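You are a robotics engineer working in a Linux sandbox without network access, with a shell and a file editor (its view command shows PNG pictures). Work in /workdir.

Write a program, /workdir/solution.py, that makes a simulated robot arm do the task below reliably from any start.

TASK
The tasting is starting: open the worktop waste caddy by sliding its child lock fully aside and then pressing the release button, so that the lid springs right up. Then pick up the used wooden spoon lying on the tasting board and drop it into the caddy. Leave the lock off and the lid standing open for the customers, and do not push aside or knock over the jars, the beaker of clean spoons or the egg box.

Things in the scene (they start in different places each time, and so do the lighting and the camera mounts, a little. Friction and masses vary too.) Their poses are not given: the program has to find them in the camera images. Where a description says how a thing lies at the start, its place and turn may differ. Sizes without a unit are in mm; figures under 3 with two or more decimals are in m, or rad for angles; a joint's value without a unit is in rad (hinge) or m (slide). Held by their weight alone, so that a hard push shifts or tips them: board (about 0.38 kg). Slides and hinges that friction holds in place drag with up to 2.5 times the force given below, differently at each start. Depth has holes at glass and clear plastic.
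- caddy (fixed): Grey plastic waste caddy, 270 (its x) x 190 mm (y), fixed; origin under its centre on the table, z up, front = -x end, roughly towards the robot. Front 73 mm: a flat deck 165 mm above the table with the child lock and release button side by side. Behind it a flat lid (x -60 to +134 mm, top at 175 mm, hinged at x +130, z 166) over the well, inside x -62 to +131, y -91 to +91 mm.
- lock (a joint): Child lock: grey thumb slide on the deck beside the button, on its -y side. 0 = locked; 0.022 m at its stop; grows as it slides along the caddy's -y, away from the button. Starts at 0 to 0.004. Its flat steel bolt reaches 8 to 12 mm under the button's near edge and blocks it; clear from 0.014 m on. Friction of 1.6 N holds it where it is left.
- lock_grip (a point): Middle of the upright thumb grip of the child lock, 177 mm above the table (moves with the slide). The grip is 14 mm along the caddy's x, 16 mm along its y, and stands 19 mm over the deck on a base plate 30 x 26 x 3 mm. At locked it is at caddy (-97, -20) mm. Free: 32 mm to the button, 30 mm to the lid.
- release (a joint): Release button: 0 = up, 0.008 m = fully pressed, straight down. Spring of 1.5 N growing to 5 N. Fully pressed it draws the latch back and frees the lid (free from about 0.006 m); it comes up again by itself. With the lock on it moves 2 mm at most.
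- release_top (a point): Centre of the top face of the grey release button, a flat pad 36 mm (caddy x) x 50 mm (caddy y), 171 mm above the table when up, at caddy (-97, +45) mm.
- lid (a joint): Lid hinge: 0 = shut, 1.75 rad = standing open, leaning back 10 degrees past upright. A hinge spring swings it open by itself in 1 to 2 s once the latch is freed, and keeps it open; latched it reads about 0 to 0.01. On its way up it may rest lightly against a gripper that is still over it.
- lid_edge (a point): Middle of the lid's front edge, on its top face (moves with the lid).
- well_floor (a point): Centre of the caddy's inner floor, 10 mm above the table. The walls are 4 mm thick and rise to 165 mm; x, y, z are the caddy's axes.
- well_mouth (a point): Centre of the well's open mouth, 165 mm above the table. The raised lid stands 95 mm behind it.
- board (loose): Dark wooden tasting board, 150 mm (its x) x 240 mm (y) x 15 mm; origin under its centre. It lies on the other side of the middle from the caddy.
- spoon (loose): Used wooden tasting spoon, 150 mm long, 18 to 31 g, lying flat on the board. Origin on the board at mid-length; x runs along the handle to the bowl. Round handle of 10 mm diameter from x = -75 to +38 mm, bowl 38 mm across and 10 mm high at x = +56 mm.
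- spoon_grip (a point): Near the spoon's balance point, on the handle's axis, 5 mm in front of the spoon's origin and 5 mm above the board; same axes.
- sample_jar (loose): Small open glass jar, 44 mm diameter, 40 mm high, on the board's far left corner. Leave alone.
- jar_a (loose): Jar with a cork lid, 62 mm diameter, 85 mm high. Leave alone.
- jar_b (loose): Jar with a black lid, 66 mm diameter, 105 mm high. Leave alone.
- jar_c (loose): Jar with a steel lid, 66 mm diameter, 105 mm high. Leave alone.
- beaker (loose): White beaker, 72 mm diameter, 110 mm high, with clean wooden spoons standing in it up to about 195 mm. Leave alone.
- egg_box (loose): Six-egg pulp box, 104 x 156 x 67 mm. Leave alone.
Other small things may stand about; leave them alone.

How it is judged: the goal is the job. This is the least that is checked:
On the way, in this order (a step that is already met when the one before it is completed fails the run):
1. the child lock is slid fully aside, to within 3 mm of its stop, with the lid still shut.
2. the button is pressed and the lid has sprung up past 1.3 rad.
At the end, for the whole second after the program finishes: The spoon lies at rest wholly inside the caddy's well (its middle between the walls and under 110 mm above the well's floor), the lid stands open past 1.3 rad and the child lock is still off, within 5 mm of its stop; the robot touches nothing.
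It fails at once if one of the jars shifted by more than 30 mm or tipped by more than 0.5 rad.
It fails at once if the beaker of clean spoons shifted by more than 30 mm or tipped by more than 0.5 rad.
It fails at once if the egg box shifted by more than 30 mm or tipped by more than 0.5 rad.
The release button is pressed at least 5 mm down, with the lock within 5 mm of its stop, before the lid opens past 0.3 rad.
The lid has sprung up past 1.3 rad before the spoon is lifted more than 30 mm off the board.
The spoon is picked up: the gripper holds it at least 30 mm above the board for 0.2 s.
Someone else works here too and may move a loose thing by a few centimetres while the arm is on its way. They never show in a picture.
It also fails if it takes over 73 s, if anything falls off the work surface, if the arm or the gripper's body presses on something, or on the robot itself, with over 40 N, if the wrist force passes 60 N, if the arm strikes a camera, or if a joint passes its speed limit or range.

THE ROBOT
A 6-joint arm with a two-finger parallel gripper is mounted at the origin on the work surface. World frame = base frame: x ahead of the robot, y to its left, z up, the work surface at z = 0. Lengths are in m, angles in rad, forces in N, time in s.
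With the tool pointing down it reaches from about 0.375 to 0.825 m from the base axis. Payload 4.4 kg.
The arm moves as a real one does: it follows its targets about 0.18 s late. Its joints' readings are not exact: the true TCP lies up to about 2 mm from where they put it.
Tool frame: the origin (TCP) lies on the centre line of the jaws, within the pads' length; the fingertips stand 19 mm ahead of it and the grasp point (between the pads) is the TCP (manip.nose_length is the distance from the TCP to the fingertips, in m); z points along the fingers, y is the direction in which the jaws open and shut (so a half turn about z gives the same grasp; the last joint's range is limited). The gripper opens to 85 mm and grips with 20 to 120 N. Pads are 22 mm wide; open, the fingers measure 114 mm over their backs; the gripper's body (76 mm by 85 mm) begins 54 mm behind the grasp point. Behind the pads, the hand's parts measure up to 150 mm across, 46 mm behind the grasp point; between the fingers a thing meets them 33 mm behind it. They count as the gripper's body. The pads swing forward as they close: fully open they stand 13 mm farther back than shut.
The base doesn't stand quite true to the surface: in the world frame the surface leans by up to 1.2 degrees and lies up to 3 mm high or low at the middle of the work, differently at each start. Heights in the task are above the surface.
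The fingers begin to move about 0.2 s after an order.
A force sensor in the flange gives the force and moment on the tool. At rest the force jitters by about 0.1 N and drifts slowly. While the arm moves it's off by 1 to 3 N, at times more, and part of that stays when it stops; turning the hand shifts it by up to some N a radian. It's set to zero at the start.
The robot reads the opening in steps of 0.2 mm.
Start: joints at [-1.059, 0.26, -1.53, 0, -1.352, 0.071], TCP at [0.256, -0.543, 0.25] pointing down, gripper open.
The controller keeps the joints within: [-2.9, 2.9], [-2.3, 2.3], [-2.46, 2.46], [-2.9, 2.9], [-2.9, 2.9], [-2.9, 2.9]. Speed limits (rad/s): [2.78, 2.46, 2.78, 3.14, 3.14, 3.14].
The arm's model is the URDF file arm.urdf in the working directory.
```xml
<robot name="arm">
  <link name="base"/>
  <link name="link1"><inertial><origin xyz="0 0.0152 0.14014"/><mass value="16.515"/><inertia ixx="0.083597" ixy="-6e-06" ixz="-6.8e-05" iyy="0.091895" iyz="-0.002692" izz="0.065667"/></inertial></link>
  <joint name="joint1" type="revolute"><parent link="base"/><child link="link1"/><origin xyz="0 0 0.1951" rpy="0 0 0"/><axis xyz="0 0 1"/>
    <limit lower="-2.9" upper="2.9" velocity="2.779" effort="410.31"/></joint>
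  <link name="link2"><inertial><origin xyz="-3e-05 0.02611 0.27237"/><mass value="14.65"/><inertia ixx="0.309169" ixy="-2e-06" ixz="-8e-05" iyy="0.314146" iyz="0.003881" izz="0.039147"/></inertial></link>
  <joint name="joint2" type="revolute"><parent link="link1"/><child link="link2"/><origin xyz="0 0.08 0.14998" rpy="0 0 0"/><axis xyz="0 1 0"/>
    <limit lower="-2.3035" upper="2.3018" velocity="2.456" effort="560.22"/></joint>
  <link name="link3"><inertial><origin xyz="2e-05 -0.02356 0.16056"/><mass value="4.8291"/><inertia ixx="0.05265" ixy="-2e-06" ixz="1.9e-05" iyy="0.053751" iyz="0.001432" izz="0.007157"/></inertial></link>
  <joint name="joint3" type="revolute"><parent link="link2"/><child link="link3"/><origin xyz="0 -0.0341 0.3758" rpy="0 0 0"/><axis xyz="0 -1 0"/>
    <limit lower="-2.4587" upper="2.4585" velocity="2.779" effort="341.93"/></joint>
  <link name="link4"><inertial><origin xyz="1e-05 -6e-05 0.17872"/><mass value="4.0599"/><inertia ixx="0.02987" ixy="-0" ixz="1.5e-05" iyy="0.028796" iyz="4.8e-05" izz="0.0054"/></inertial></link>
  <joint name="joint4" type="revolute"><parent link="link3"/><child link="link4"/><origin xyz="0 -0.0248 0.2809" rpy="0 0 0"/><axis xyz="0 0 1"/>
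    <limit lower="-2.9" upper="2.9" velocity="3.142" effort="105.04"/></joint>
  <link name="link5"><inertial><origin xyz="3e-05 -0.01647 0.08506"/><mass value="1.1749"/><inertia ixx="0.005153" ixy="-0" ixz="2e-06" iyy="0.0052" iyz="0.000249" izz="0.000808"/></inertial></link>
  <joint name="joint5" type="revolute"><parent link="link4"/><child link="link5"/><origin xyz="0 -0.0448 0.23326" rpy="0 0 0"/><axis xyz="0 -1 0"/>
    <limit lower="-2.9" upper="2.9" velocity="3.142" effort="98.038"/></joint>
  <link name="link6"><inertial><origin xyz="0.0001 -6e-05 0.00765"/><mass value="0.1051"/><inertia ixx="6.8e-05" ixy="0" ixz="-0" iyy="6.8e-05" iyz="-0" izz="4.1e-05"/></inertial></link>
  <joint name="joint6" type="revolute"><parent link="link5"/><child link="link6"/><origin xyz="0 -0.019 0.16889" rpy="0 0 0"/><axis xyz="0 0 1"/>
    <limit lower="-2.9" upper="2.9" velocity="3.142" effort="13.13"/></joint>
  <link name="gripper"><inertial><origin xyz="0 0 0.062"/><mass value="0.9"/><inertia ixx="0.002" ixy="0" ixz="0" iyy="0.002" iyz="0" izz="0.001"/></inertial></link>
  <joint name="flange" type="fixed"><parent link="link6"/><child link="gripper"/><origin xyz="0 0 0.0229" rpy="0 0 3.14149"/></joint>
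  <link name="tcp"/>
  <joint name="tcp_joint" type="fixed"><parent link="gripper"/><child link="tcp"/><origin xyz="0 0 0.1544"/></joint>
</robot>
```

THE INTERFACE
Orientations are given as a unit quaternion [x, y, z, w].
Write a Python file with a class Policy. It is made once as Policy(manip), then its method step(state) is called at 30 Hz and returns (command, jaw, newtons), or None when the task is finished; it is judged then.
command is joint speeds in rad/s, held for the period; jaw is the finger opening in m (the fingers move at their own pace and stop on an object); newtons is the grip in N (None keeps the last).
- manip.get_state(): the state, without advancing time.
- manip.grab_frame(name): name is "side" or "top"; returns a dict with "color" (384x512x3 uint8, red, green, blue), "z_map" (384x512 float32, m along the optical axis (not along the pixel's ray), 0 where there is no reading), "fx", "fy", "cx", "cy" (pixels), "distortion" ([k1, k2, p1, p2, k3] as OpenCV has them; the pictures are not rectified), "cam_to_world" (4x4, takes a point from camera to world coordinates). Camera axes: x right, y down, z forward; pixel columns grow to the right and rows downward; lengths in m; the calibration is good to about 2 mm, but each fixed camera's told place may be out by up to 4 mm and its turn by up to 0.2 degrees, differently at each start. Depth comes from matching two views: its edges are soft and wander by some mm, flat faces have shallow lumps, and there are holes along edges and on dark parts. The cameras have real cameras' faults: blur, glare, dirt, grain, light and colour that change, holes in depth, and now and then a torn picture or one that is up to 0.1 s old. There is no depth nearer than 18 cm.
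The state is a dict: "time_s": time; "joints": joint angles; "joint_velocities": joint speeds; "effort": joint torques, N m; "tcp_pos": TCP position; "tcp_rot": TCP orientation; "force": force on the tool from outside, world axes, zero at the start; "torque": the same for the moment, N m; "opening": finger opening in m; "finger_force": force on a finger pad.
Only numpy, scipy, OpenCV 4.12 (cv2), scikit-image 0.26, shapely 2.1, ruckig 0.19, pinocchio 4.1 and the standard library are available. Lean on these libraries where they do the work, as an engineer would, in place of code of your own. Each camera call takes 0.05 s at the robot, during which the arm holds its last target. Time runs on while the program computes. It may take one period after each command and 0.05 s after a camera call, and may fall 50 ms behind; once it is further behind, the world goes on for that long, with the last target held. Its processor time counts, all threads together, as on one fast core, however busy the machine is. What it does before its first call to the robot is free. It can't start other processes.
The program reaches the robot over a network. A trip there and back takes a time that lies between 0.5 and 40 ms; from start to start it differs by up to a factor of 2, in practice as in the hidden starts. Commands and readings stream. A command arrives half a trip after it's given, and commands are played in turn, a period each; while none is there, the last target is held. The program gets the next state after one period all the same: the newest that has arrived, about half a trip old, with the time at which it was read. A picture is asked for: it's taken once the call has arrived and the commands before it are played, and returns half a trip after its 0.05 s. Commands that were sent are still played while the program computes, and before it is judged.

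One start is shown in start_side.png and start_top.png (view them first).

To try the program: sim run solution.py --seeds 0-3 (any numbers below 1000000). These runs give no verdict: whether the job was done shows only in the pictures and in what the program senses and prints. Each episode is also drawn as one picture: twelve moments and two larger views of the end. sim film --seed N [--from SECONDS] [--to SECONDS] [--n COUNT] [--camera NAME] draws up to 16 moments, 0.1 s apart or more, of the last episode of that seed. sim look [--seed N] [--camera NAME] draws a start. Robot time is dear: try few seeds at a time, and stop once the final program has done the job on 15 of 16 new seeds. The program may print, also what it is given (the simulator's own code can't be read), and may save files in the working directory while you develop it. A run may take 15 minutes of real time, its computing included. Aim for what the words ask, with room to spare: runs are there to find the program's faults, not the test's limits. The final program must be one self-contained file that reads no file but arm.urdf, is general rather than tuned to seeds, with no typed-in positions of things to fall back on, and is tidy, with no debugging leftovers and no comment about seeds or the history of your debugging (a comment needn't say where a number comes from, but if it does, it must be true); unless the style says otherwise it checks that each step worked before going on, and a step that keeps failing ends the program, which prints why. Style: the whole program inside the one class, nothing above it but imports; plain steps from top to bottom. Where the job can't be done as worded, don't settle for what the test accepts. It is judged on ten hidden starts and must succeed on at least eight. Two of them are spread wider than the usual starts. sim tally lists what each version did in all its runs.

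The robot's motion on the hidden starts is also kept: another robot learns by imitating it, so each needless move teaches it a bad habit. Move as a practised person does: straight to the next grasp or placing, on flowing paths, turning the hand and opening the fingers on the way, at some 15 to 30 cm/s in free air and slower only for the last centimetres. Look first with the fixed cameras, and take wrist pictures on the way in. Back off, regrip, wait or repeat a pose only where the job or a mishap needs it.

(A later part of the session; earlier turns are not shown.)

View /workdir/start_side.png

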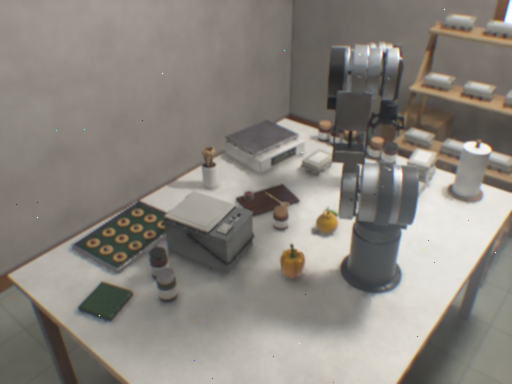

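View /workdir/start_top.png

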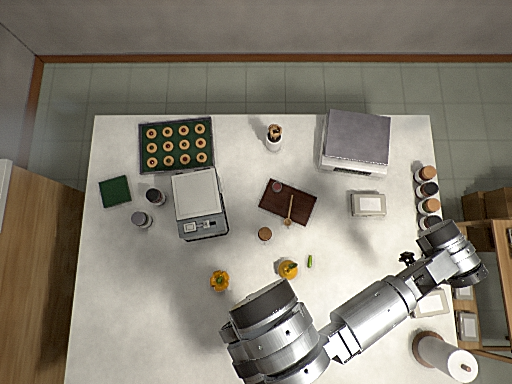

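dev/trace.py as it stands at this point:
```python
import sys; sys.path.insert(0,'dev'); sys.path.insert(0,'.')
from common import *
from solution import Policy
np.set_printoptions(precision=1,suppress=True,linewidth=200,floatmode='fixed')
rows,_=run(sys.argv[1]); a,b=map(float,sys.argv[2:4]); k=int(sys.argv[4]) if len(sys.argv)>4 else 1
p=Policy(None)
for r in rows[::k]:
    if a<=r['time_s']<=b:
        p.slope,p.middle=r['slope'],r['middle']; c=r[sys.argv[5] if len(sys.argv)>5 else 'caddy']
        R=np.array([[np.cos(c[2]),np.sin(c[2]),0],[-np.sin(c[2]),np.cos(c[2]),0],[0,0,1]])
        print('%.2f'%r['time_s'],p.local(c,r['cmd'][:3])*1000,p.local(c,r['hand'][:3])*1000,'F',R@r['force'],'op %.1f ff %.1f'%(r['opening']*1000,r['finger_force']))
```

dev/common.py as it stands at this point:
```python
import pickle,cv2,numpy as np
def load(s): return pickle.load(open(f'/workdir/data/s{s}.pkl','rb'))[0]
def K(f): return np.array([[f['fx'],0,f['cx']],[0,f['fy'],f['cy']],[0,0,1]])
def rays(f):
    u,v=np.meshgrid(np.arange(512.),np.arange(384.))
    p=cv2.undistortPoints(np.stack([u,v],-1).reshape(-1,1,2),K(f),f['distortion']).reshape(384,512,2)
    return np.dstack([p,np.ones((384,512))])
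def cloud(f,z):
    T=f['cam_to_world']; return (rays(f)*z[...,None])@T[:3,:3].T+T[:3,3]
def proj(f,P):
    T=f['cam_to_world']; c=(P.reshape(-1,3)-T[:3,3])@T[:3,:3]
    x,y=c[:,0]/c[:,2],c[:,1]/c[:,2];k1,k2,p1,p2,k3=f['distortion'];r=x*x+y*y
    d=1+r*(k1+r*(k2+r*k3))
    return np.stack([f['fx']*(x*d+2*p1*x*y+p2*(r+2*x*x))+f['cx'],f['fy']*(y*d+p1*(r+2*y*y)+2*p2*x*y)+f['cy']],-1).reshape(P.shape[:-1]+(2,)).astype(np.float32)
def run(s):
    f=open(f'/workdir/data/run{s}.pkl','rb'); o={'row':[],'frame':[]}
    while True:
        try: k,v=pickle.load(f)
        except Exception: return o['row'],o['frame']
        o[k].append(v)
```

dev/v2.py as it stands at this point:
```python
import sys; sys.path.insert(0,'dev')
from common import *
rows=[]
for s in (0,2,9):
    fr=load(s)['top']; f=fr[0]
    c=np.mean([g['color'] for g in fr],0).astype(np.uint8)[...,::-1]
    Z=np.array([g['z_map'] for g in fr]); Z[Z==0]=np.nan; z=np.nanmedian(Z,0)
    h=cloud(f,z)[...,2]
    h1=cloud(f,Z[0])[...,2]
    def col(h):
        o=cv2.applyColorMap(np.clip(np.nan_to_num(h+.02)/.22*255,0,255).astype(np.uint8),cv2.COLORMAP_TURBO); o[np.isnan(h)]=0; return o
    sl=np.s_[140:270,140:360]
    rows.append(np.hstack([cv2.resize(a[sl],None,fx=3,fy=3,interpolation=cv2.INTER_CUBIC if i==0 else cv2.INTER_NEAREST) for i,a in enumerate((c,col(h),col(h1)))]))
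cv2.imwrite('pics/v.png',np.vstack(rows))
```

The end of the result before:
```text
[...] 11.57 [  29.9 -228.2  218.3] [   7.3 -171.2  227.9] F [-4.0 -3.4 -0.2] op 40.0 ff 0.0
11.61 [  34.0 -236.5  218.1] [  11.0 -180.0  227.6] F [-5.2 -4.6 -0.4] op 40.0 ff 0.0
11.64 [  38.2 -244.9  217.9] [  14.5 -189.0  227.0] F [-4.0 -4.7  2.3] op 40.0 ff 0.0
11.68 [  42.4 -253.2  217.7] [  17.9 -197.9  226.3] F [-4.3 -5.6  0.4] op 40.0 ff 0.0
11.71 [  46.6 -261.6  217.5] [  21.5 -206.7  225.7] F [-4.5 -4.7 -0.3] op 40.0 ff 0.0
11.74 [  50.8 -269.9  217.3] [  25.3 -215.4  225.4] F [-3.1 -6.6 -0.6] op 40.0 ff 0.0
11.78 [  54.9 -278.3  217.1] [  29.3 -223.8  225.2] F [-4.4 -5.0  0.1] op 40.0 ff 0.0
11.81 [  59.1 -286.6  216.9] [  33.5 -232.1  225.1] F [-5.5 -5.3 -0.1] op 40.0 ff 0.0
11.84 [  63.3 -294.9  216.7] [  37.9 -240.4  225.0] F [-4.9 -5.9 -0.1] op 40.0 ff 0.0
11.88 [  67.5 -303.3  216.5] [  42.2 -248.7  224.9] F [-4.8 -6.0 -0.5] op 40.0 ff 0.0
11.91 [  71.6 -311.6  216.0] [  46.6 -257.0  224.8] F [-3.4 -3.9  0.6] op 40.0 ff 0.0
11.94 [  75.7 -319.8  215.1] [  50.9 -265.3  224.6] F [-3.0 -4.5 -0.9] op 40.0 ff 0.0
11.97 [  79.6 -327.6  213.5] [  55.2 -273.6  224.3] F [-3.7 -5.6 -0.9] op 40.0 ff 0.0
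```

```bash
cd /workdir; python3 dev/trace.py 0 12.3 15 1 spoon; python3 - <<'E'
import sys; sys.path.insert(0,'dev')
from common import *
np.set_printoptions(precision=1,suppress=True,linewidth=200,floatmode='fixed')
rows,fr=run(0)
for i in range(6,len(rows),4):
    r=rows[i]
    if r['time_s']>3.5: print('%.2f'%r['time_s'],(r['joints']-rows[i-6]['q'])*1000,(rows[i-5]['q']-rows[i-6]['q'])*30000,r['effort'])
E
```

```text
12.31 [  5.0  -0.2 152.7] [ -1.7 -20.1 205.4] F [6.6 1.7 0.7] op 40.0 ff 0.0
12.34 [  5.0  -0.0 143.8] [ -1.4 -15.3 200.0] F [7.1 0.6 0.1] op 40.0 ff 0.0
12.38 [  5.0   0.0 135.2] [ -1.9 -11.1 194.5] F [ 7.6  1.2 -0.8] op 40.0 ff 0.0
12.41 [  5.0   0.0 127.0] [ -2.8  -7.5 188.7] F [ 7.5  0.3 -0.5] op 40.0 ff 0.0
12.44 [  5.0   0.0 119.4] [ -3.7  -4.7 182.2] F [7.5 0.1 1.4] op 40.0 ff 0.0
12.47 [  5.0   0.0 112.7] [ -4.4  -2.7 174.8] F [7.1 0.8 1.6] op 40.0 ff 0.0
12.51 [  5.0   0.0 106.9] [ -4.6  -1.6 166.8] F [ 6.6 -0.7 -0.6] op 40.0 ff 0.0
12.54 [  5.0   0.0 101.9] [ -4.4  -1.0 158.4] F [6.3 0.4 0.9] op 40.0 ff 0.0
12.57 [ 5.0  0.0 97.9] [ -4.0  -0.9 149.8] F [ 6.0 -0.3 -0.3] op 40.0 ff 0.0
12.61 [ 3.5  0.0 94.7] [ -4.8  -1.0 141.5] F [ 7.0 -0.4 -0.3] op 40.0 ff 0.0
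12.69 [ 3.5  0.0 92.2] [ -2.9  -1.7 123.0] F [ 7.6  1.1 -1.1] op 40.0 ff 0.0
12.72 [ 3.5  0.0 90.1] [ -2.2  -1.9 117.2] F [ 7.4  1.2 -0.3] op 40.0 ff 0.0
12.76 [ 3.6  0.0 87.9] [ -1.8  -2.0 112.3] F [ 7.3  0.7 -0.3] op 40.0 ff 0.0
12.79 [ 3.6  0.0 85.5] [ -1.6  -2.0 108.2] F [ 7.1  0.2 -1.2] op 40.0 ff 0.0
12.82 [ 3.7  0.0 82.3] [ -1.5  -1.9 104.6] F [ 6.9  1.4 -0.5] op 40.0 ff 0.0
12.86 [ 3.8  0.0 78.4] [ -1.4  -1.6 101.5] F [ 7.5  1.4 -0.6] op 40.0 ff 0.0
12.89 [ 3.9  0.0 73.9] [-1.2 -1.3 98.7] F [ 7.6  1.4 -0.4] op 40.0 ff 0.0
12.93 [ 4.0  0.0 69.1] [-1.1 -1.0 96.0] F [ 6.7  1.7 -0.5] op 40.0 ff 0.0
12.96 [ 4.1  0.0 64.1] [-0.9 -0.4 93.2] F [6.8 1.7 1.0] op 40.0 ff 0.0
12.99 [ 4.2  0.0 59.1] [-0.8  0.2 90.3] F [7.4 2.0 0.3] op 40.0 ff 0.0
13.03 [ 4.3  0.0 54.1] [-0.7  0.6 87.0] F [7.3 2.5 0.3] op 40.0 ff 0.0
13.06 [ 4.4  0.0 49.1] [-0.5  0.9 83.1] F [6.4 1.0 1.0] op 40.0 ff 0.0
13.09 [ 4.5  0.0 44.1] [-0.2  1.0 78.8] F [ 6.4  0.9 -0.2] op 40.0 ff 0.0
13.12 [ 4.6  0.0 39.2] [ 0.2  1.1 73.9] F [7.5 1.3 1.4] op 40.0 ff 0.0
13.16 [ 4.7  0.0 34.7] [ 0.8  1.0 68.6] F [6.3 1.2 0.8] op 40.0 ff 0.0
13.19 [ 4.8 -0.0 30.8] [ 1.4  0.8 63.0] F [6.4 0.9 0.7] op 40.0 ff 0.0
13.22 [ 4.9  0.0 27.7] [ 2.2  0.6 57.2] F [7.5 1.6 0.1] op 40.0 ff 0.0
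13.26 [ 4.9  0.0 25.4] [ 3.0  0.4 51.4] F [ 7.1  0.7 -0.3] op 40.0 ff 0.0
13.29 [ 5.0  0.0 24.0] [ 3.8  0.1 45.6] F [ 6.7  1.4 -1.2] op 40.0 ff 0.0
13.32 [ 5.0 -0.0 23.0] [ 4.6 -0.2 40.1] F [ 7.0  2.1 -0.3] op 40.0 ff 0.0
13.36 [ 5.0  0.0 22.4] [ 5.4 -0.5 35.1] F [ 6.2  1.7 -0.7] op 40.0 ff 0.0
13.39 [ 5.0  0.0 21.9] [ 6.2 -0.8 30.6] F [ 6.6  1.5 -0.6] op 40.0 ff 0.0
13.43 [ 5.0  0.0 21.5] [ 6.8 -1.0 27.0] F [ 6.5 -0.0 -0.2] op 40.0 ff 0.0
13.46 [ 5.0  0.0 21.1] [ 7.2 -1.1 24.1] F [ 7.4  0.4 -0.0] op 40.0 ff 0.0
13.49 [ 5.0  0.0 20.7] [ 7.4 -1.2 22.1] F [ 7.9  0.2 -0.9] op 40.0 ff 0.0
13.53 [ 5.0  0.0 20.3] [ 7.3 -1.1 20.9] F [ 7.2  0.2 -0.4] op 40.0 ff 0.0
13.56 [ 5.0  0.0 19.9] [ 6.9 -0.9 20.4] F [ 7.3  0.9 -0.7] op 40.0 ff 0.0
13.59 [ 5.0  0.0 19.5] [ 6.3 -0.6 20.4] F [ 6.4  1.6 -0.1] op 40.0 ff 0.0
13.62 [ 5.0  0.0 19.1] [ 5.8 -0.3 20.4] F [ 7.3  1.8 -0.7] op 40.0 ff 0.0
13.66 [ 5.0  0.0 18.7] [ 5.4 -0.1 20.4] F [ 7.2  1.9 -0.4] op 40.0 ff 0.0
13.69 [ 5.0  0.0 18.3] [ 5.0  0.1 20.4] F [6.6 1.2 0.0] op 40.0 ff 0.0
13.72 [ 5.0  0.0 17.9] [ 4.7  0.2 20.4] F [ 7.3  1.2 -0.5] op 40.0 ff 0.0
13.76 [ 5.0  0.0 17.5] [ 4.4  0.4 20.4] F [ 6.6  1.4 -0.6] op 40.0 ff 0.0
13.79 [ 5.0  0.0 17.1] [ 4.1  0.5 20.4] F [ 7.2  1.4 -0.2] op 40.0 ff 0.0
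13.82 [ 5.0  0.0 16.7] [ 3.9  0.7 20.4] F [ 7.1  1.1 -0.3] op 40.0 ff 0.0
13.86 [ 5.0  0.0 16.3] [ 3.6  0.8 20.4] F [7.4 1.0 0.0] op 40.0 ff 0.0
13.89 [ 5.0  0.0 15.9] [ 3.3  0.9 20.4] F [ 6.8  0.4 -0.2] op 40.0 ff 0.0
13.93 [ 5.0  0.0 15.5] [ 3.1  1.1 20.4] F [7.4 1.1 0.3] op 40.0 ff 0.0
13.96 [ 5.0  0.0 15.1] [ 3.0  1.1 20.3] F [8.2 0.4 0.5] op 40.0 ff 0.0
13.99 [ 5.0  0.0 14.7] [ 3.0  1.1 20.1] F [7.5 0.5 0.8] op 40.0 ff 0.0
14.03 [ 5.0  0.0 14.3] [ 3.1  1.1 19.8] F [ 7.4  0.7 -0.1] op 40.0 ff 0.0
14.06 [ 5.0  0.0 13.9] [ 3.3  1.0 19.3] F [ 7.1 -0.1  0.2] op 40.0 ff 0.0
14.09 [ 5.0  0.0 13.5] [ 3.5  0.9 18.8] F [7.7 0.5 0.2] op 40.0 ff 0.0
14.12 [ 5.0  0.0 13.1] [ 3.7  0.8 18.1] F [ 7.0  0.5 -0.0] op 40.0 ff 0.0
14.16 [ 5.0 -0.0 17.5] [ 3.8  0.7 17.4] F [ 5.8 -0.8 13.4] op 40.0 ff 7.3
14.19 [ 5.0 -0.0 17.7] [ 3.8  0.7 17.0] F [ 5.7 -4.7 66.2] op 40.0 ff 33.3
3.60 [ -3.7 -15.3 -14.5   4.8  -3.0  -3.4] [470.3 397.1 360.3 -83.3  27.7 253.9] [23.4 29.0 77.9 -8.4  6.7  0.7]
3.73 [ -4.8 -16.0 -15.9   5.2  -2.9  -4.3] [389.3 372.9 354.6 -71.2  11.9 194.2] [10.5 -8.1 66.0 -8.4  6.6  0.7]
3.87 [ -4.5 -13.3 -16.3   4.9  -0.2  -3.9] [216.3 242.2 196.2 -43.7  42.3 109.5] [ -0.4 -37.6  49.5  -8.7   7.2   0.7]
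4.00 [-3.7 -8.3 -9.7  2.8  1.2 -2.7] [ 59.1 128.1 -30.0 -24.1 154.2  60.5] [  1.9 -54.0  35.1  -8.2   7.0   0.7]
4.13 [-2.3 -3.8  0.0  1.4 -0.4 -1.2] [  1.0  70.3 -90.0 -14.2 157.1  35.5] [ 16.4 -35.8   8.0  -8.3   7.1   0.7]
4.27 [-2.2 -4.7  6.7  0.5 -0.7 -0.4] [  0.9  74.8 -85.8 -15.2 157.2  36.2] [21.5 -3.1 -6.9 -8.1  6.8  0.7]
4.40 [-1.6 -5.3  3.3  0.6 -3.9 -1.0] [  0.4  30.7 -32.3  -6.3  61.7  14.4] [ 20.6 -17.2  17.7  -8.2   6.6   0.7]
4.53 [-1.0 -1.6 -0.3  0.3 -1.7 -0.7] [ -5.9 -15.8 -17.3   0.3   2.6  -5.7] [ 19.0 -37.0  12.2  -8.2   6.7   0.7]
4.67 [ 0.2  1.7  1.6  0.0 -0.3  0.4] [-10.0 -26.5 -29.0   0.6   4.3  -9.6] [ 12.3 -61.9   3.3  -8.1   6.7   0.4]
4.80 [ 1.6  5.0  1.3 -0.1 -0.1  1.7] [-10.1 -26.5 -29.0   0.6   4.3  -9.7] [  1.5 -97.1   6.5  -8.0   6.7  -0.3]
4.93 [ 2.9  4.2  0.5 -0.1 -0.0  1.6] [-10.2 -26.5 -28.9   0.6   4.2  -9.8] [-13.4 -91.6   8.6  -7.9   6.7  -0.6]
5.07 [ 4.1  0.6  0.6 -0.2  0.0  1.0] [-10.2 -26.5 -28.8   0.6   4.2  -9.9] [-26.1 -73.2   7.0  -7.7   6.7  -0.7]
5.20 [ 2.6 -1.4  0.8 -0.3 -0.0  0.6] [-10.3 -26.5 -28.7   0.6   4.1  -9.9] [-21.3 -69.0   6.4  -7.4   6.7  -0.7]
5.33 [ 0.9 -1.0  0.6 -0.4 -0.0  0.4] [-10.3 -26.5 -28.7   0.6   4.0 -10.0] [-19.9 -76.3   7.1  -7.1   6.7  -0.7]
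5.47 [ 0.2 -0.0  0.5 -0.5 -0.0  0.2] [-10.4 -26.5 -28.6   0.6   4.0 -10.1] [-20.4 -81.4   7.3  -6.7   6.7  -0.7]
5.60 [ 0.1  0.1  0.6 -0.6 -0.0  0.1] [-10.4 -26.5 -28.5   0.7   3.9 -10.2] [-20.9 -79.9   7.1  -6.2   6.7  -0.7]
5.73 [ 0.0 -0.4  0.6 -0.6 -0.0  0.1] [-10.5 -26.5 -28.4   0.7   3.8 -10.2] [-21.0 -76.6   6.9  -5.7   6.7  -0.7]
5.87 [ 0.1 -0.7  0.7 -0.7  0.7  0.1] [-10.5 -26.5 -28.4   0.7   3.8 -10.3] [-22.6 -75.8   6.2  -5.1   5.6  -0.7]
6.00 [ 0.2 -0.5  0.7 -0.8  0.2  0.1] [-10.6 -26.5 -28.3   0.7   3.7 -10.4] [-22.5 -76.9   6.1  -4.4   6.1  -0.7]
6.13 [ 0.1 -0.4  0.7 -0.9 -0.3  0.0] [-10.7 -26.5 -28.2   0.7   3.6 -10.5] [-22.1 -76.8   5.7  -3.6   6.7  -0.7]
6.27 [ 0.0 -0.5  0.7 -1.0  0.3  0.1] [-10.7 -26.5 -28.1   0.7   3.6 -10.5] [-22.3 -76.0   5.8  -2.8   5.5  -0.7]
6.40 [ 0.1 -0.5  0.6 -1.1  0.2  0.0] [-10.8 -26.5 -28.1   0.8   3.5 -10.6] [-22.8 -75.4   6.1  -1.9   6.0  -0.8]
6.53 [ 0.0 -0.5  0.6 -1.2 -0.2  0.0] [-10.8 -26.5 -28.0   0.8   3.5 -10.7] [-22.4 -75.2   5.9  -0.9   6.6  -0.7]
6.67 [-0.0 -0.5  0.6 -1.3 -0.5  0.0] [-10.9 -26.5 -27.9   0.8   3.4 -10.8] [-22.3 -75.1   5.9   0.2   6.8  -0.7]
6.80 [ 0.1 -0.5  0.6 -1.4  0.3  0.0] [-11.0 -26.5 -27.8   0.8   3.3 -10.9] [-23.1 -74.8   6.2   1.4   5.9  -0.8]
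6.93 [ 0.1 -0.5  0.6 -1.5 -0.1  0.0] [-11.0 -26.5 -27.8   0.8   3.3 -10.9] [-22.7 -74.4   6.1   2.7   6.4  -0.8]
7.07 [ 0.0 -0.5  0.6 -1.6 -0.5  0.0] [-11.1 -26.5 -27.7   0.8   3.2 -11.0] [-22.6 -74.2   6.1   4.0   7.3  -0.8]
7.20 [ 0.0 -0.5  0.6 -1.5  0.5  0.1] [-11.1 -26.5 -27.6   0.8   3.1 -11.1] [-23.2 -74.0   6.3   4.5   5.9  -0.8]
7.33 [-0.1 -0.5  0.7 -0.8  0.1 -0.0] [-11.2 -26.5 -27.6   0.9   3.1 -11.2] [-21.9 -73.2   5.3   4.6   6.2  -0.8]
7.47 [ 0.2 -0.5  1.0  0.1  2.0  0.0] [-11.3 -26.5 -27.5   0.9   3.0 -11.3] [-24.9 -72.9   3.6   3.3   3.3  -0.7]
7.60 [1.4 1.5 3.5 0.3 2.3 1.3] [ 85.4 201.1 209.6  -6.6 -24.0  85.2] [-10.9 -27.8  30.6   3.1   1.6  -0.4]
7.73 [-3.3 -7.6 -7.4  0.3  5.7 -2.8] [ 52.8 122.9 192.1   2.4 -77.6  38.5] [ 29.0  63.0 102.3   3.4  -7.6   0.9]
7.87 [ -6.3 -13.0 -11.4  -0.0   5.2  -1.5] [ 109.1  293.8  401.3    1.2 -125.4   87.4] [29.1 90.3 96.7  3.4 -5.8  0.8]
8.00 [ -6.2 -11.3  -8.1   0.0   7.9  -2.5] [104.9 334.0 388.5  -3.4 -72.8  94.5] [20.7 23.6 63.0  3.1 -6.3  0.8]
8.13 [-6.4 -8.7 -9.4  0.7  8.1 -3.5] [ 86.8 320.5 322.7  -6.5 -18.3  87.4] [ 17.2 -37.0  54.5   2.2  -6.4   0.7]
8.27 [-5.5 -4.9 -8.8  1.4  5.1 -3.5] [ 23.9 102.4  81.6  -3.7  15.9  28.8] [ 15.3 -99.9  38.7   0.4  -6.3   0.7]
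8.40 [-2.5  0.7 -3.4  1.8  2.0 -1.7] [  0.1  10.9 -12.4  -2.2  22.8   5.3] [ 17.5 -74.6  51.5  -1.5  -5.4   0.7]
8.53 [-1.2 -0.8 -1.7  2.1 -1.1 -0.7] [  0.1  11.0 -12.3  -2.2  22.8   5.3] [ 19.6 -63.3  53.0  -3.6  -1.8   0.7]
8.67 [-0.6 -2.3 -0.1  2.4 -4.1 -0.3] [  0.1  11.1 -12.2  -2.2  22.8   5.3] [ 20.2 -48.6  49.0  -5.9   4.3   0.7]
8.80 [-0.3 -3.7  1.6  2.7 -4.2 -0.2] [  0.1  11.2 -12.1  -2.2  22.8   5.3] [ 20.2 -26.4  40.7  -8.5   6.6   0.7]
8.93 [-0.1 -5.1  3.2  1.4 -2.3 -0.1] [  0.1  11.3 -12.0  -2.3  22.8   5.3] [20.1 -3.6 28.3 -7.8  6.7  0.7]
9.07 [-0.0 -3.9  4.8  0.7 -1.3 -0.1] [  0.1  11.4 -11.9  -2.3  22.8   5.3] [20.2 -9.2 11.7 -8.2  6.8  0.7]
9.20 [-0.0 -1.3  5.6  0.3 -0.6 -0.0] [  0.1  11.5 -11.8  -2.3  22.8   5.4] [ 20.3 -20.8   1.2  -8.1   6.6   0.7]
9.33 [ 0.0 -0.1  3.1 -0.1  0.2  0.0] [  0.1  11.6 -11.7  -2.3  22.8   5.4] [ 20.0 -20.0   5.6  -7.7   5.6   0.7]
9.47 [ 0.0 -0.5  1.4 -0.1 -0.2 -0.0] [  0.1  11.7 -11.6  -2.4  22.8   5.4] [ 20.0 -14.2   6.3  -7.7   6.5   0.7]
9.60 [ 0.0 -1.0  1.0  0.2 -0.2 -0.0] [  0.1  11.8 -11.5  -2.4  22.8   5.4] [ 20.0 -11.4   4.8  -8.2   6.1   0.7]
9.73 [ 0.0 -1.2  1.4 -0.5 -0.6 -0.0] [  0.1  11.9 -11.4  -2.4  22.8   5.4] [20.1 -8.9  0.4 -7.2  7.0  0.7]
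9.97 [ 0.0 -2.5  2.9 -0.3 -3.5 -0.7] [  -1.0  -96.3   92.6   19.4 -184.8  -43.8] [ 20.0 -25.0   9.6  -6.7   3.0   0.4]
10.11 [ 0.2  0.7 -0.2 -1.0  2.8  0.8] [  3.1  -9.8   4.4   1.2 -14.5  -0.1] [ 20.9 -47.5  15.2  -6.3  -0.7   0.4]
10.24 [ 0.2  5.1 -3.0 -2.6  6.7  0.9] [  37.1 -114.9   56.1   14.0 -174.4   -0.6] [  29.3 -127.9   46.7   -3.0  -11.6    0.4]
10.38 [ -0.4  12.6 -10.9  -5.0   5.1   0.9] [  67.5 -193.2  117.0   22.4 -316.6    0.8] [  25.0 -159.5   88.3    2.2   -7.5    0.3]
10.51 [-1.8  8.2 -8.7 -4.4  7.6 -1.7] [  20.4 -179.4   77.5   30.1 -253.0  -69.0] [   3.1 -114.9   53.3    4.8   -6.2   -0.9]
10.64 [ 1.6 -1.8 -0.3 -1.0  9.6 -9.7] [-194.4 -220.7 -158.4   85.2  -12.7 -409.3] [-63.8 -83.4 -10.5   4.8  -5.6  -0.9]
10.78 [  5.4  -3.6  12.7  -0.8   2.9 -10.6] [-416.6 -312.8 -318.2  161.0   87.0 -802.4] [ -61.1 -109.2  -31.4    5.6   -1.6   -1.1]
10.91 [ 8.5  0.4 14.0 -2.2 -8.0 -3.0] [ -550.2  -323.5  -315.0   208.0    61.6 -1036.4] [-44.3 -94.2   4.9   5.5   8.4  -1.0]
11.04 [ 9.6 -0.8 12.5 -3.5 -8.8  2.6] [ -583.4  -251.3  -233.8   209.9    17.0 -1074.5] [-36.7 -53.9  14.7   5.5   6.7  -0.9]
11.18 [ 9.9 -3.6 12.3 -4.1 -8.3  4.5] [ -608.8  -174.9  -155.2   202.4   -21.8 -1098.9] [-35.6 -35.3  13.7   5.6   5.6  -0.9]
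11.31 [10.2 -4.7 11.8 -4.3 -3.7  5.4] [ -624.6   -96.5   -79.9   185.7   -53.9 -1109.0] [-34.7 -33.5  16.0   5.4  -1.2  -1.0]
11.44 [10.5 -5.1 10.9 -4.5  1.7  6.0] [ -629.5   -18.8    -8.5   160.7   -78.9 -1104.7] [-33.3 -33.5  18.2   5.4  -6.5  -0.9]
11.57 [10.6 -7.2  8.1 -4.6  1.8  6.5] [ -623.6    55.6    58.3   129.3   -96.9 -1087.3] [-31.3   6.8  41.0   5.3  -6.5  -0.9]
11.71 [ 10.7 -14.1  -1.0  -4.5   2.0   6.8] [ -607.6   124.2   120.0    93.9  -108.5 -1059.0] [-30.2  54.1  84.7   5.1  -6.4  -0.9]
11.84 [ 10.7 -16.6  -3.3  -4.3   2.3   7.0] [ -583.4   185.2   176.6    57.0  -114.8 -1022.8] [-28.8  44.7  77.8   5.0  -6.5  -0.9]
11.97 [ 10.6 -16.1  -2.7  -4.1   2.5   7.1] [-553.4  237.7  228.1   20.7 -117.0 -981.6] [-27.4  29.7  73.9   4.9  -6.5  -0.9]
12.11 [ 11.0 -15.7  -4.2  -3.7   5.1   9.0] [-508.0  291.2  242.3  -12.8  -71.8 -917.7] [-17.6  26.5  63.3   4.6  -5.9  -0.8]
12.24 [ 12.1 -16.6  -5.0  -0.9   3.2  15.4] [-332.0  307.8   70.5  -26.8  157.7 -613.9] [-0.8 13.1 37.8  1.4  7.3 -0.7]
12.38 [ 10.4 -15.8   0.2   2.3  -0.4  16.0] [-137.5  301.9 -139.3  -16.3  407.7 -260.5] [ 3.6 -1.0 -5.6 -2.1  8.1 -0.6]
12.51 [  7.6 -15.2  12.8   3.6  -6.1  10.1] [  -1.6  292.0 -231.2   -1.0  521.3   -8.6] [ -8.4  -5.5 -17.2  -3.6   7.5  -0.6]
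12.69 [ 5.7 -3.1  4.7  3.6  3.7  2.6] [   5.0  249.7 -145.8    0.0  395.4    5.0] [-17.3 -59.6  22.0  -4.1   6.1  -0.7]
12.82 [ 4.9 -7.1  7.0  3.6 -6.6  0.9] [  2.4 128.2 -59.5   0.0 187.7   2.4] [-24.8 -45.5   8.9  -7.0   6.5  -0.7]
12.96 [ 2.5 -6.1  4.9  2.8 -2.1  0.4] [  0.6 100.8 -46.4  -0.0 147.3   0.6] [-20.6   3.8   0.6  -7.6   7.3  -0.7]
13.09 [ 0.9 -6.6  3.0  1.1  1.2  0.2] [  0.9 205.9 -79.3  -0.0 285.2   0.9] [-20.4  39.1  -0.2  -7.5   7.3  -0.7]
13.22 [ 0.3 -4.6  1.7  0.6 -0.7  0.1] [  1.0 226.7 -65.9  -0.0 292.5   1.0] [-20.9   8.9   5.0  -7.5   7.1  -0.7]
13.36 [ 0.0  0.0  1.0  0.3 -3.9 -0.0] [  0.8 188.3 -39.8   0.0 228.1   0.8] [-20.8 -59.9   8.6  -7.5   6.4  -0.7]
13.49 [-0.1  4.0  0.7  0.2 -5.0 -0.1] [ 0.3 47.4 -7.9  0.0 55.3  0.3] [-20.5 -94.4   8.1  -7.5   6.4  -0.6]
13.62 [-0.1  2.8  0.9 -0.0 -1.6 -0.1] [ 0.3 20.3 -2.6 -0.0 23.0  0.3] [-20.0 -68.5   4.2  -7.4   6.4  -0.6]
13.76 [-0.2  0.1  1.3 -0.0 -0.4 -0.2] [ 0.3 20.4 -2.5 -0.0 22.9  0.3] [-19.4 -57.5   1.1  -7.4   6.5  -0.5]
13.89 [-0.2 -2.6  1.6 -0.0 -0.1 -0.2] [ 0.3 20.5 -2.4 -0.0 22.9  0.3] [-18.6 -33.2  -2.8  -7.5   6.5  -0.5]
14.03 [-0.2 -5.1  0.8 -0.0 -0.0 -0.3] [ 0.3 20.6 -2.3 -0.0 22.9  0.3] [-17.7  -6.1   3.0  -7.5   6.6  -0.4]
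14.16 [-0.3 -4.2 -0.0 -0.0 -0.0 -0.3] [ 0.3 20.7 -2.2 -0.0 22.9  0.3] [-16.7 -12.2   4.2  -7.5   6.5  -0.3]
```

```bash
cd /workdir; cat > dev/ident.py <<'E'
import sys; sys.path.insert(0,'dev')
from common import *
import pinocchio as pin
from scipy.optimize import least_squares
from scipy.signal import lfilter
np.set_printoptions(precision=2,suppress=True,linewidth=200)
rows,fr=run(0); rows=[r for r in rows if r['time_s']<9.15]
m=pin.buildModelFromUrdf('arm.urdf');d=m.createData()
t=np.array([r['time_s'] for r in rows]); Q=np.array([r['joints'] for r in rows]); C=np.array([r['q'] for r in rows]); E=np.array([r['effort'] for r in rows]); V=np.array([r['joint_velocities'] for r in rows])
G=np.array([pin.computeGeneralizedGravity(m,d,q).copy() for q in Q])
print(t[:5]); t[0]=t[1]-1/30
tt=np.arange(t[0],t[-1],.002)
A=np.gradient(V,t,axis=0)
for j in (0,1,2,4):
    def f(x,full=False):
        c=np.interp(tt-x[0],t+1/30,C[:,j]); a=np.exp(-.002/abs(x[1])); c=lfilter([1-a],[1,-a],c-c[0])+c[0]
        e=np.interp(t,tt,c)-Q[:,j]; vc=np.interp(t,tt,np.gradient(c,.002))
        I=np.r_[0,np.cumsum((e[1:]+e[:-1])/2*np.diff(t))]
        X=np.c_[e,I,vc,V[:,j],np.ones(len(t)),t]; y=E[:,j]-G[:,j]
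        k=np.linalg.lstsq(X,y,rcond=None)[0]
        return (k,(X@k-y).std()) if full else X@k-y
    r=least_squares(f,[.13,.03],x_scale=.01,diff_step=1e-2)
    print(j,r.x*1000,*f(r.x,True))
    k=abs(V[:,j])>.005
    X=np.c_[np.sign(V[:,j]),V[:,j],A[:,j],np.ones(len(t))][k]; y=(E[:,j]-G[:,j])[k]; c=np.linalg.lstsq(X,y,rcond=None)[0]; print('   plant',c,(X@c-y).std())
print(np.diag(pin.crba(m,d,Q[-1])))
E
python3 dev/ident.py
```

```text
[0.   0.37 0.4  0.43 0.47]
0 [69.33  0.03] [5199.1   -98.76 -123.9  -366.76   11.38    0.19] 13.229076256699067
   plant [21.37 18.12 20.28 -0.62] 0.7699968141810531
1 [-12.37 117.35] [7884.67 1395.48 -167.1  -368.96  -15.8    -3.67] 14.535593266787819
   plant [33.88 43.88 62.17 -0.55] 1.7832637564331044
2 [ 92.77 123.61] [ 4575.36 -1320.53   370.28  -138.69   -13.24     5.12] 9.280323947084552
   plant [26.86 30.91 19.03 -0.4 ] 1.0467595305695978
4 [ 24.97 114.3 ] [1344.57  532.24  -73.65   25.47    1.5    -0.76] 1.3345164704477765
   plant [ 6.24  4.35  0.71 -0.02] 0.5375873970307469
[2.41 4.13 1.86 0.08 0.08 0.  ]
```

```bash
cd /workdir; cat > dev/ident2.py <<'E'
exec(open('dev/ident.py').read().split("for j in")[0])
for j in (0,1,2,4):
    c=np.r_[np.full(14,C[0,j]),C[:,j]]
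    L=np.array([c[14-k:len(c)-k] for k in range(1,13)]).T
    best=[]
    for D in np.arange(.16,.21,.002):
        e=np.interp(t-D,t+1/30,C[:,j])-Q[:,j]
        I=np.r_[0,np.cumsum((e[1:]+e[:-1])/2*np.diff(t))]
        X=np.c_[L-Q[:,j:j+1],I,V[:,j],np.ones(len(t)),t]; y=E[:,j]-G[:,j]
        k=np.linalg.lstsq(X,y,rcond=None)[0]; best.append(((X@k-y).std(),D,k))
    s,D,k=min(best,key=lambda a:a[0]); print(j,s,D,k.round(),k[:12].sum())
E
python3 dev/ident2.py
```

```text
[0.   0.37 0.4  0.43 0.47]
0 4.062948457622419 0.17200000000000001 [  739.  1160.  1323.  1184.  1091.   681.    94.  -260.  -591.    85.  -183.   527. 14063.  -478.     2.    -8.] 5850.673288656476
1 15.591686577797732 0.16 [-1297.  3543.  2036.   418.   246.   215.   158.  -171.  -212.  1444.  2072.  -855.  2113.  -194.   -38.    -4.] 7595.349671141463
2 7.766960442926344 0.20800000000000005 [  361.   955.   279.   108.    33.   251.   674.   203.   125.  1096.  1365. -1034. -1816.    13.    -7.     5.] 4415.653238423385
4 1.3099411073195915 0.16 [-1353.  2733. -1085.  -221.   418.   192.  -126.   242.  2188. -2916.   844.   417.   665.    33.     1.    -1.] 1334.4924888232965
```

```bash
cd /workdir; cat > dev/frames.py <<'E'
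import sys; sys.path.insert(0,'dev')
from common import *
ims=[]
for s in sys.argv[1:]:
    rows,fr=run(s)
    for t,n,f in fr[4:]:
        im=f['color'][...,::-1]; im=im[90:290,110:390] if n=='top' else im[90:290,90:370]
        im=cv2.resize(im,None,fx=1.75,fy=1.75,interpolation=cv2.INTER_CUBIC); cv2.putText(im,'%s %s %.2f'%(s,n,t),(5,18),0,.6,(0,255,255),2); ims.append(im)
while len(ims)%4: ims.append(ims[0]*0)
cv2.imwrite('pics/v.png',np.vstack([np.hstack(ims[i:i+4]) for i in range(0,len(ims),4)]))
E
python3 dev/frames.py 0
```

View /workdir/pics/v.png

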